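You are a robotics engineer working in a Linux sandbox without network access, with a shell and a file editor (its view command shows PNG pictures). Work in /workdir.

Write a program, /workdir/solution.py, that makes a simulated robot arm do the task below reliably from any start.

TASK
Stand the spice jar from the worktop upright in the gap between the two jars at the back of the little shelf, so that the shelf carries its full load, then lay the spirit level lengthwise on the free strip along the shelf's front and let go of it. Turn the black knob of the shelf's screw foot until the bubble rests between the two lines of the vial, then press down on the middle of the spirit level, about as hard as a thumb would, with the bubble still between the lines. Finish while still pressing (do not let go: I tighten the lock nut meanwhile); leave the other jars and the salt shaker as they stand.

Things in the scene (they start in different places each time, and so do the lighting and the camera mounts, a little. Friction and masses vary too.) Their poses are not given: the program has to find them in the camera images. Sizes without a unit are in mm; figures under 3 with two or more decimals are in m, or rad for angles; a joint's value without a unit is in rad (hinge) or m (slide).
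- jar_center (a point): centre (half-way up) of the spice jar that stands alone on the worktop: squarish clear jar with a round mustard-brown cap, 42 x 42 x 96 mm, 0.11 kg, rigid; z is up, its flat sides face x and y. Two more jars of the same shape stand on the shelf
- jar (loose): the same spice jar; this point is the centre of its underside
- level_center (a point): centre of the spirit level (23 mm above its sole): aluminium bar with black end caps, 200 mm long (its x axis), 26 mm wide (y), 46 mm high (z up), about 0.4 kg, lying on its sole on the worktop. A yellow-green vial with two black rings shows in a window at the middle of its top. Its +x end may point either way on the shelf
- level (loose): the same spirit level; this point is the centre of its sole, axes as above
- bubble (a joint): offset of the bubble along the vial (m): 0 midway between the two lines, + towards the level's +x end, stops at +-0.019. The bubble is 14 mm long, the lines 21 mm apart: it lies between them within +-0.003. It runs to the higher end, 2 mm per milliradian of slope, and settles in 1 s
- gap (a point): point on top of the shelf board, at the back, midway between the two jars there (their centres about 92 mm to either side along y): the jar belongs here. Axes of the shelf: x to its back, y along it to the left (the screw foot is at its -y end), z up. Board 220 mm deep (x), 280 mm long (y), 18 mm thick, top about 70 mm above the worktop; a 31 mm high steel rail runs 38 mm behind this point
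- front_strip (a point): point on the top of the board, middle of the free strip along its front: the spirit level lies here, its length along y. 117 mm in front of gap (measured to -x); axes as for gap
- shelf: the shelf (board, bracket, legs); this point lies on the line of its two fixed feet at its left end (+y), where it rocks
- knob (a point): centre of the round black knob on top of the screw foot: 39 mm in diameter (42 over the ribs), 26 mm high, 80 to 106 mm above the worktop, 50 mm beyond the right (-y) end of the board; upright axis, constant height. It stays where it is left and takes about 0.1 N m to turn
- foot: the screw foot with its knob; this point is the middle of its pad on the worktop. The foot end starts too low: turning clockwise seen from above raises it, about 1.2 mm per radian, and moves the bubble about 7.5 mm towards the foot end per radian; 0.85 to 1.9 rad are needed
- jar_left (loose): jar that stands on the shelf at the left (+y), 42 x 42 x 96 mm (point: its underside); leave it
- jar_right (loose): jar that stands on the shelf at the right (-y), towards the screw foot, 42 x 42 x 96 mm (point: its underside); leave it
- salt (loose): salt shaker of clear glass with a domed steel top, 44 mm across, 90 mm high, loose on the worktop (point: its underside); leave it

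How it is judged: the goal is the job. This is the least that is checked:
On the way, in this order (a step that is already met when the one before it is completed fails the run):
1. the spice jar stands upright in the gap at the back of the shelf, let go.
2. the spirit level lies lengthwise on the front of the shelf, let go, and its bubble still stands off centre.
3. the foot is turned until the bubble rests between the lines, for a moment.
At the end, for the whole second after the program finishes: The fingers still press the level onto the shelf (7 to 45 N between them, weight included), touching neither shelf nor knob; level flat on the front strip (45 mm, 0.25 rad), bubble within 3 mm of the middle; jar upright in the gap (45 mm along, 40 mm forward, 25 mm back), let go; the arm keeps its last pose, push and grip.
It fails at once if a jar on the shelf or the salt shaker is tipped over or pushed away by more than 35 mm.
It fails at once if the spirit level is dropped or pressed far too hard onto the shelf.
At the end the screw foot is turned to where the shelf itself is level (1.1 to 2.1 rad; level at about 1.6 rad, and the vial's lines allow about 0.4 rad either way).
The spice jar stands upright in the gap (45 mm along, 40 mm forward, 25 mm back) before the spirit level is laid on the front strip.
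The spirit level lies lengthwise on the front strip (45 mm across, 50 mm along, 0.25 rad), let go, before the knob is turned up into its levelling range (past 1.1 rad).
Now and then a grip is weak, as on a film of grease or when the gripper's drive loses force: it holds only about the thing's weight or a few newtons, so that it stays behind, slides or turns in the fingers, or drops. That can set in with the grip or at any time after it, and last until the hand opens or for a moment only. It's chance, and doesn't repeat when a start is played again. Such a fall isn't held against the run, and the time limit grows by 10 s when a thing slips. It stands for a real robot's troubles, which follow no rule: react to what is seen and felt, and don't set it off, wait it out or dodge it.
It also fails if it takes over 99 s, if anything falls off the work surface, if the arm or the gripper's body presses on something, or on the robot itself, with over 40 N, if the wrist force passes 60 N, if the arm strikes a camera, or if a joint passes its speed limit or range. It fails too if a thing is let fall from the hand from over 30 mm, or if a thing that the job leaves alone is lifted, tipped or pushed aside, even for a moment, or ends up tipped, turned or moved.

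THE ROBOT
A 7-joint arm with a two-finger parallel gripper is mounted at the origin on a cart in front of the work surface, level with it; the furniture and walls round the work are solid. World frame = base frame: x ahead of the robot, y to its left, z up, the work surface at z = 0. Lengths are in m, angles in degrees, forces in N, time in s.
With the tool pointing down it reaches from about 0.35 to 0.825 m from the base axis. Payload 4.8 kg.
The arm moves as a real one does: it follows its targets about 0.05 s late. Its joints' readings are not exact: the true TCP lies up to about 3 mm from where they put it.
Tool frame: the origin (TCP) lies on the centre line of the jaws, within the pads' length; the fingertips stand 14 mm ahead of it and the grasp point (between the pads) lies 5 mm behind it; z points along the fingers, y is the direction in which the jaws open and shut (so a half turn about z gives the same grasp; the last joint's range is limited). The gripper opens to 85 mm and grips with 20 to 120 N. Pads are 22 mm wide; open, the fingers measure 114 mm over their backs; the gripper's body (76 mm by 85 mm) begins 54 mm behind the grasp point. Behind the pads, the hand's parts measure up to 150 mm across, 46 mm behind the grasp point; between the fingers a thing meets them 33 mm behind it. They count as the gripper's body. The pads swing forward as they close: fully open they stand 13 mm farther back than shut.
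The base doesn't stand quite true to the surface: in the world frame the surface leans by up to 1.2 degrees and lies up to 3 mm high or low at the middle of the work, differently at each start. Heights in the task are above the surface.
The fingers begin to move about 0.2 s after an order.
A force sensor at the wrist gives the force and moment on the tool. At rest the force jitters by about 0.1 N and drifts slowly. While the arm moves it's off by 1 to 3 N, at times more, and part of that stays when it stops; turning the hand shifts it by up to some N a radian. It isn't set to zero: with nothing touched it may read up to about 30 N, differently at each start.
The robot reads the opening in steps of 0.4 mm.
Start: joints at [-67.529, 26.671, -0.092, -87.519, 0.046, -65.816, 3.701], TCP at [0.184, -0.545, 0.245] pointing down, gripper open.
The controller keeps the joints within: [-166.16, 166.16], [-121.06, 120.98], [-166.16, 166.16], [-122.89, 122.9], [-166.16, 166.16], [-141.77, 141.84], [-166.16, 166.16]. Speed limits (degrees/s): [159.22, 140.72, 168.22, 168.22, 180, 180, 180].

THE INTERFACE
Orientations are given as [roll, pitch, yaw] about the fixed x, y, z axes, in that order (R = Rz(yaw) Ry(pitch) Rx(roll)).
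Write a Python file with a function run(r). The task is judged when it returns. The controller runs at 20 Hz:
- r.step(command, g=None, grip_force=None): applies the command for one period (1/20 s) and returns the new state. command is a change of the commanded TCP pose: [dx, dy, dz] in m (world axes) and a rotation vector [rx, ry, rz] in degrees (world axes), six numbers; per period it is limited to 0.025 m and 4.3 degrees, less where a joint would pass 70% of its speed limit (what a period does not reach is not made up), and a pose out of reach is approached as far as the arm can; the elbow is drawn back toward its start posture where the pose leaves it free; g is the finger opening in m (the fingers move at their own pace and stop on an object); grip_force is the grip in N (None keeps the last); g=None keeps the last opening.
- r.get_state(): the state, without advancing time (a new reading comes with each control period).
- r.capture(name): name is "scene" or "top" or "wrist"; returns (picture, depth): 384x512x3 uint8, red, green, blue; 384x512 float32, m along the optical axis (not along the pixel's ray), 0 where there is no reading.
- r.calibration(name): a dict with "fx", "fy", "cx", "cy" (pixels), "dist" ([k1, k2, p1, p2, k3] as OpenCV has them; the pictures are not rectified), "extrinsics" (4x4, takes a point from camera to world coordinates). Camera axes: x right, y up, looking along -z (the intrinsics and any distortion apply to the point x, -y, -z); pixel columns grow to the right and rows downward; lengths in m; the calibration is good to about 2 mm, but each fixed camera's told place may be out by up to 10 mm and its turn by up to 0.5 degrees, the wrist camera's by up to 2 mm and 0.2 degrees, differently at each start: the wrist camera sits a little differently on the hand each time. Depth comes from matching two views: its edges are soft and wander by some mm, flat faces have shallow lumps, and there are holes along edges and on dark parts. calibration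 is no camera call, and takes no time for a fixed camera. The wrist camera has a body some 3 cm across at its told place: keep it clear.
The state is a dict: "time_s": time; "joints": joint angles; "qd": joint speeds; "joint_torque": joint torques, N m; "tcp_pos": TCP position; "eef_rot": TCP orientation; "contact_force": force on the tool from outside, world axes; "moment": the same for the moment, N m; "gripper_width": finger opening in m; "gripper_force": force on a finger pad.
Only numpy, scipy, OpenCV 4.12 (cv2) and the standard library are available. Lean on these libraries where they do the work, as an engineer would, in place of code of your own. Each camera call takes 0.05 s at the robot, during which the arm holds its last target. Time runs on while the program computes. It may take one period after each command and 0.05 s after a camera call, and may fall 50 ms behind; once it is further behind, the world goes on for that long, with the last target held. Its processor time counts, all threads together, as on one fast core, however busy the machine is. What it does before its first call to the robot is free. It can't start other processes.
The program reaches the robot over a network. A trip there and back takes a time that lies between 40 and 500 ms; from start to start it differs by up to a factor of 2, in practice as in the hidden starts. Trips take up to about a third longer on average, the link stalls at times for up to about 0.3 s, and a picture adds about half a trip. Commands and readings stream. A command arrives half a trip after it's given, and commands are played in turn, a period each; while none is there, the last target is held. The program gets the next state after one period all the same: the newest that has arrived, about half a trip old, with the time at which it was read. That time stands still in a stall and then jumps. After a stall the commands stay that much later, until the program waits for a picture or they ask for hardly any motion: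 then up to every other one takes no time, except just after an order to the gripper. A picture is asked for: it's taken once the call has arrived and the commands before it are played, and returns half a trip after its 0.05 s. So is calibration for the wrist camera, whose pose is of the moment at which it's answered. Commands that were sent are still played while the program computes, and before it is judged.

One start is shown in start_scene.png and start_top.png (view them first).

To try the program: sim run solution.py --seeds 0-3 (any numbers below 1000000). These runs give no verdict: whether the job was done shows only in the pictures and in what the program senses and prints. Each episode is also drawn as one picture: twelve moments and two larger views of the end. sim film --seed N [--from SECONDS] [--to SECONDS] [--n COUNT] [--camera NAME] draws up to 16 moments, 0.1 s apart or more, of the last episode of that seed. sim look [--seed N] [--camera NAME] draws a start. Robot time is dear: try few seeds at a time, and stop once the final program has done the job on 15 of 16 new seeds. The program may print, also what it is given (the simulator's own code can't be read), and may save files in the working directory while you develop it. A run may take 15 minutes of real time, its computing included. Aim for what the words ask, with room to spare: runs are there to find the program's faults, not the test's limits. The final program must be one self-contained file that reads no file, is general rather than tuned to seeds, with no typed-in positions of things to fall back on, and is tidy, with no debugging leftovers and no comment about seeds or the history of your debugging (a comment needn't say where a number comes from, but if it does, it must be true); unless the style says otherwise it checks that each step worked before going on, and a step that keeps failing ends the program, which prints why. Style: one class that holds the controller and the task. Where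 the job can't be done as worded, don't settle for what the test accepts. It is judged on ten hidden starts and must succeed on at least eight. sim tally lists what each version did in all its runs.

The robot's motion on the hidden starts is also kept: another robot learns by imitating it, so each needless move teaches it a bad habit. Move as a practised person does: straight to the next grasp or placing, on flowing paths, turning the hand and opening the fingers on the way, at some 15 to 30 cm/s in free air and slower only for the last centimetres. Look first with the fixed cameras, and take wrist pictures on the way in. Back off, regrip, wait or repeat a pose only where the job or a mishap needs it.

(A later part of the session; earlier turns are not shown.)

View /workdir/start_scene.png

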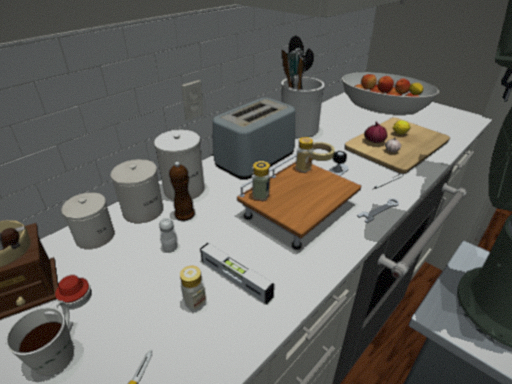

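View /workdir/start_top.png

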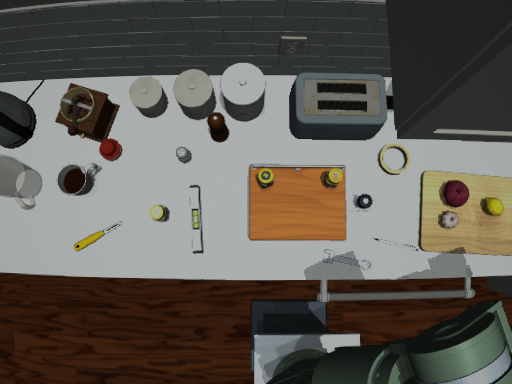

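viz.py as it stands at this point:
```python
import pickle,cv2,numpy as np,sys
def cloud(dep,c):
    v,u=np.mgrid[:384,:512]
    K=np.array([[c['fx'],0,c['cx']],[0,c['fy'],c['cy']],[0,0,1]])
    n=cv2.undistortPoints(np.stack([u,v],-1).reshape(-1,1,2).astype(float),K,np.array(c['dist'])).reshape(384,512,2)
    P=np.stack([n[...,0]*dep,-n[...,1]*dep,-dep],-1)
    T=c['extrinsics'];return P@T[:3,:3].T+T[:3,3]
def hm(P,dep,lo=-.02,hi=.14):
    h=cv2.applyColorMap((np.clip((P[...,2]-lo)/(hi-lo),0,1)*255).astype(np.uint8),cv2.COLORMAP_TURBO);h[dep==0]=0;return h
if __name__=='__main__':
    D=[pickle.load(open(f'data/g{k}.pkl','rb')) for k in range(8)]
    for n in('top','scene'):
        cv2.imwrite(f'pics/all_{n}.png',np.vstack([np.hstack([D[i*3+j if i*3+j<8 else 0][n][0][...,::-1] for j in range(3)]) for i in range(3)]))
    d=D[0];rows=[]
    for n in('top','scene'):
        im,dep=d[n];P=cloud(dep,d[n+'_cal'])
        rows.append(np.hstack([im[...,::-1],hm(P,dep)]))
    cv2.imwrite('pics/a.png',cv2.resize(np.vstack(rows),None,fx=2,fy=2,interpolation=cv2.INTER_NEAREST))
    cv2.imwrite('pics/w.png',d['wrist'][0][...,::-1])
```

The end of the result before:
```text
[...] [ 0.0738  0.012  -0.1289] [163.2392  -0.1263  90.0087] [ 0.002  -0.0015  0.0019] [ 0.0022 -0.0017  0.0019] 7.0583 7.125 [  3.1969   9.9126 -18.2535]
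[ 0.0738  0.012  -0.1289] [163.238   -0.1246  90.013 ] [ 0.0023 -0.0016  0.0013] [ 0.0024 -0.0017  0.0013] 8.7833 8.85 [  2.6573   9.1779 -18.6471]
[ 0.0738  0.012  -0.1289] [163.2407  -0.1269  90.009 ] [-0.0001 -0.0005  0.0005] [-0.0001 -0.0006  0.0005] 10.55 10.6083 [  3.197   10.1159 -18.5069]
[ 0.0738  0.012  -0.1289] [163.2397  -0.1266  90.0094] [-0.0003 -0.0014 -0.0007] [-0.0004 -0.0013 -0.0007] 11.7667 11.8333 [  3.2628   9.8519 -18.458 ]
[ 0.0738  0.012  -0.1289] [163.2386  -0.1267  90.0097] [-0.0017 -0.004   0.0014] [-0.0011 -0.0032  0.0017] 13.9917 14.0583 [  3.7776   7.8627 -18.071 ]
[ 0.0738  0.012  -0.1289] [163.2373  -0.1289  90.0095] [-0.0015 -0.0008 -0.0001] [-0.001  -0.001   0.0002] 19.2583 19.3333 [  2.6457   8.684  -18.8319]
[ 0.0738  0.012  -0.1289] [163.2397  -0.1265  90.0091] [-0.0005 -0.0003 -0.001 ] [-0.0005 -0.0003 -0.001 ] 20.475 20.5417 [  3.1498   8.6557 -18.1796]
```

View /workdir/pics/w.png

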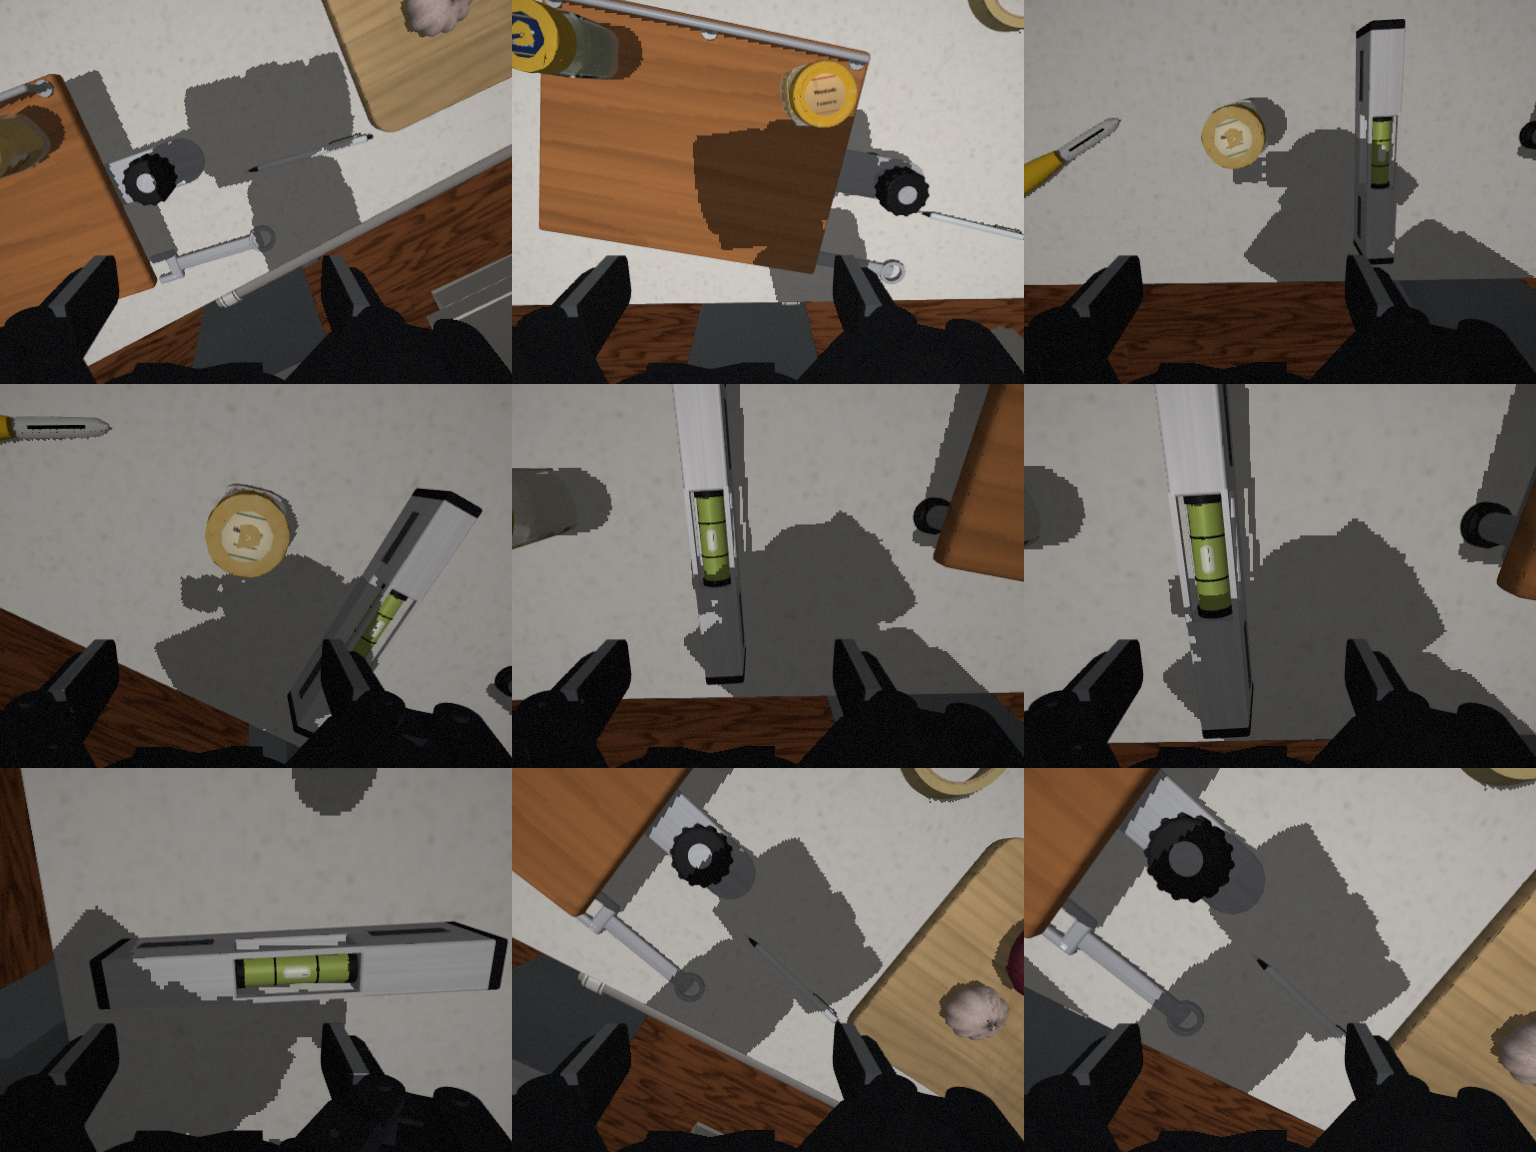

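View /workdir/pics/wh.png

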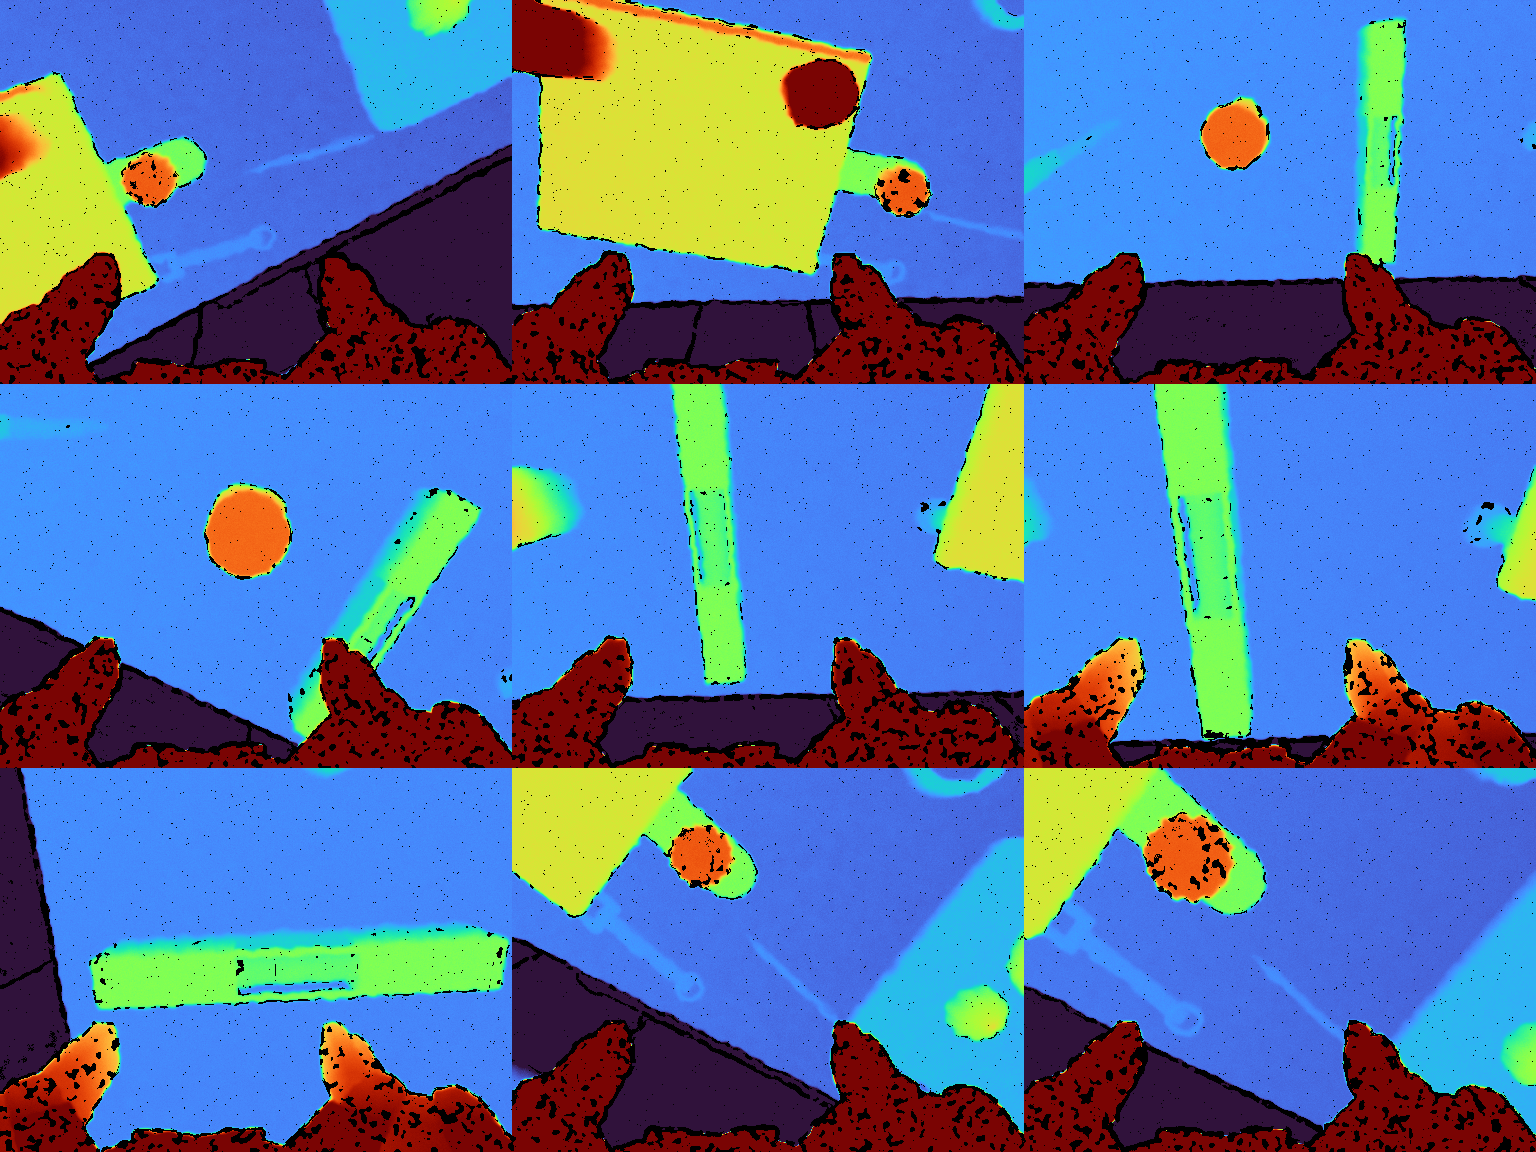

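```bash
cd /workdir; cat > t3.py <<'E'
from viz import *
from scipy.spatial.transform import Rotation as Ro
from scipy.optimize import least_squares
log,shots=pickle.load(open('data/ex.pkl','rb'))
np.set_printoptions(precision=4,suppress=True,linewidth=200)
def pl(i):
    (im,dep),c,*_=shots[i];P=cloud(dep,c)
    m=(dep>0)&(abs(P[...,2])<.02)
    Q=P[m];A=np.c_[Q[:,:2]-[.5,.15],np.ones(len(Q))];w=np.ones(len(Q),bool)
    for t in(.01,.004,.002,.002):
        c=np.linalg.lstsq(A[w],Q[w,2],rcond=None)[0];w=abs(A@c-Q[:,2])<t
    print(i,np.degrees(c[:2]),c[2])
    return im,dep,P,P[...,2]-(P[...,:2]-[.5,.15])@c[:2]-c[2]
out=[]
def plot(a,b,col,s=4000):
    o=np.full((500,500,3),255,np.uint8)
    x=(250+a*s).astype(int);y=(250-b*s).astype(int);k=(x>=0)&(x<500)&(y>=0)&(y<500)
    for t in range(10,500,40):o[t]=220;o[:,t]=220
    o[y[k],x[k]]=col[k][:,::-1];out.append(o)
for i in range(9):pl(i)
for i,z0,h0 in((1,.155,.11),(2,.085,.05),(3,.085,.05)):
    im,dep,P,h=pl(i)
    m=(dep>0)&(h>z0)&(h<z0+.02)&(im[...,0].astype(int)-im[...,2]>40)
    if i==1:m&=P[...,1]<0
    c=P[m].mean(0);print(c,np.median(h[m]))
    d=P-c;q=(np.hypot(d[...,0],d[...,1])<.05)&(dep>0)&(h>.005)
    plot(np.hypot(d[q,0],d[q,1]),h[q]-h0,im[q]);q&=h>h0-.03;plot(d[q,0],d[q,1],im[q])
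im,dep,P,h=pl(1);m=(dep>0)&(h>.155)&(P[...,1]>0)&(h<.18);c=P[m].mean(0);print(c);d=P-c;q=(np.hypot(d[...,0],d[...,1])<.05)&(dep>0)&(h>.075)
plot(d[q,1],h[q]-.11,im[q]);plot(d[q,0],d[q,1],im[q])
cv2.imwrite('pics/a.png',np.vstack([np.hstack(out[:4]),np.hstack(out[4:])]))
cv2.imwrite('pics/b.png',np.vstack([cv2.resize(shots[6][0][0][150:250,200:400,::-1],None,fx=5,fy=5),cv2.resize(np.rot90(shots[5][0][0][70:270,130:230,::-1]),None,fx=5,fy=5)]))
# kinematics: product of exponentials
Q=np.radians([s['joints'] for _,s in log]);X=np.array([s['tcp_pos'] for _,s in log]);RR=Ro.from_euler('xyz',[s['eef_rot'] for _,s in log],degrees=True)
print(np.degrees(Q[::25]))
import itertools
for sg in itertools.product((1,-1),repeat=5):
    sg=(1,)+sg+(1,)
    R=Ro.identity(len(Q));Rs=[]
    for j in range(7):
        R=R*Ro.from_euler('zy'[j%2],sg[j]*Q[:,j]);Rs.append(R.as_matrix())
    E=R.inv()*RR;e=(E*E[0].inv()).magnitude().max()
    if e<.01:
        print(sg,e,E[0].as_euler('xyz',degrees=True))
        A=np.concatenate([np.tile([[0],[0],[1.]],(len(Q),1,1))]+[Rs[j][:,:,[0,2]] for j in(1,3)]+[Rs[6]],2).reshape(-1,8)
        x=np.linalg.lstsq(A,X.ravel(),rcond=None)[0];print(x,abs(A@x-X.ravel()).max())
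E
python3 t3.py
```

View /workdir/pics/a.png

View /workdir/pics/b.png

View /workdir/pics/film_9_0.png

```text
0 [-0.2069  0.7534] 0.005241186005091756
1 [-0.104   0.7025] 0.005887462028171078
2 [0.093  0.7251] 0.005578105915106086
3 [-0.0231  0.5821] 0.005764864447977888
4 [-0.1306  0.8425] 0.004347639092554542
5 [-0.1317  0.8403] 0.004414804289183626
6 [-0.2544  0.4123] 0.005904494659719047
7 [-0.257   0.6268] 0.005702734202890548
8 [-0.327   0.7991] 0.005647619961490449
1 [-0.104   0.7025] 0.005887462028171078
[ 0.5718 -0.0529  0.1678] 0.16488520706073764
2 [0.093  0.7251] 0.005578105915106086
[0.4775 0.4518 0.105 ] 0.09619029740060436
3 [-0.0231  0.5821] 0.005764864447977888
[0.4781 0.4516 0.1046] 0.09621365951934013
1 [-0.104   0.7025] 0.005887462028171078
[0.6026 0.1171 0.1704]
[[ -67.5279   26.7127   -0.0881  -87.559     0.0496  -65.8163    3.7003]
 [ -41.7246   13.7983    5.8937 -104.7498   -1.4603  -61.1636    8.6266]
 [ -24.161    15.0767    7.5183 -103.1143   -2.2923  -61.8093   12.1398]
 [  -5.3943   14.5914   11.1862 -102.3165   -3.0384  -63.3253    7.5871]
 [  11.0821   15.5346    8.2419 -102.9877   -2.3295  -61.2548   20.6757]
 [  40.0102   30.0617   12.7238  -88.454    -7.0355  -62.2371   54.2878]
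 [  41.2887   33.2879   11.8671  -89.4533   -7.4128  -57.7367   34.0323]
 [  42.7672   32.7111    5.3399  -94.952    -3.7694  -52.4603   30.6702]
 [  43.0862   31.2984   -2.3169 -102.4214    1.6252  -45.8126   40.0596]
 [  40.4484   33.5071    1.4922 -104.8736   -1.0307  -41.5292   23.051 ]
 [  31.8868   30.8391   12.2938 -109.0751   -9.7027  -41.013   -40.1454]
 [  28.6817   33.2837    4.9708  -85.5692   12.5822  -74.972    -2.1272]
 [  21.9482   30.7691    4.324   -82.498    21.5528  -83.3199   22.1378]
 [   6.5289   20.3602   -3.8451  -99.6002    6.7577  -71.0863  -17.4764]
 [ -13.5854   20.1129   -8.0756 -102.4584    3.0577  -57.3811  -53.7972]]
(1, 1, 1, -1, 1, -1, 1) 1.4030894761320114e-15 [ -0.       0.     179.9978]
[ 0.3533  0.0125  0.534   0.0547  0.3975 -0.0064 -0.0321  0.377 ] 0.055428303610911445
```

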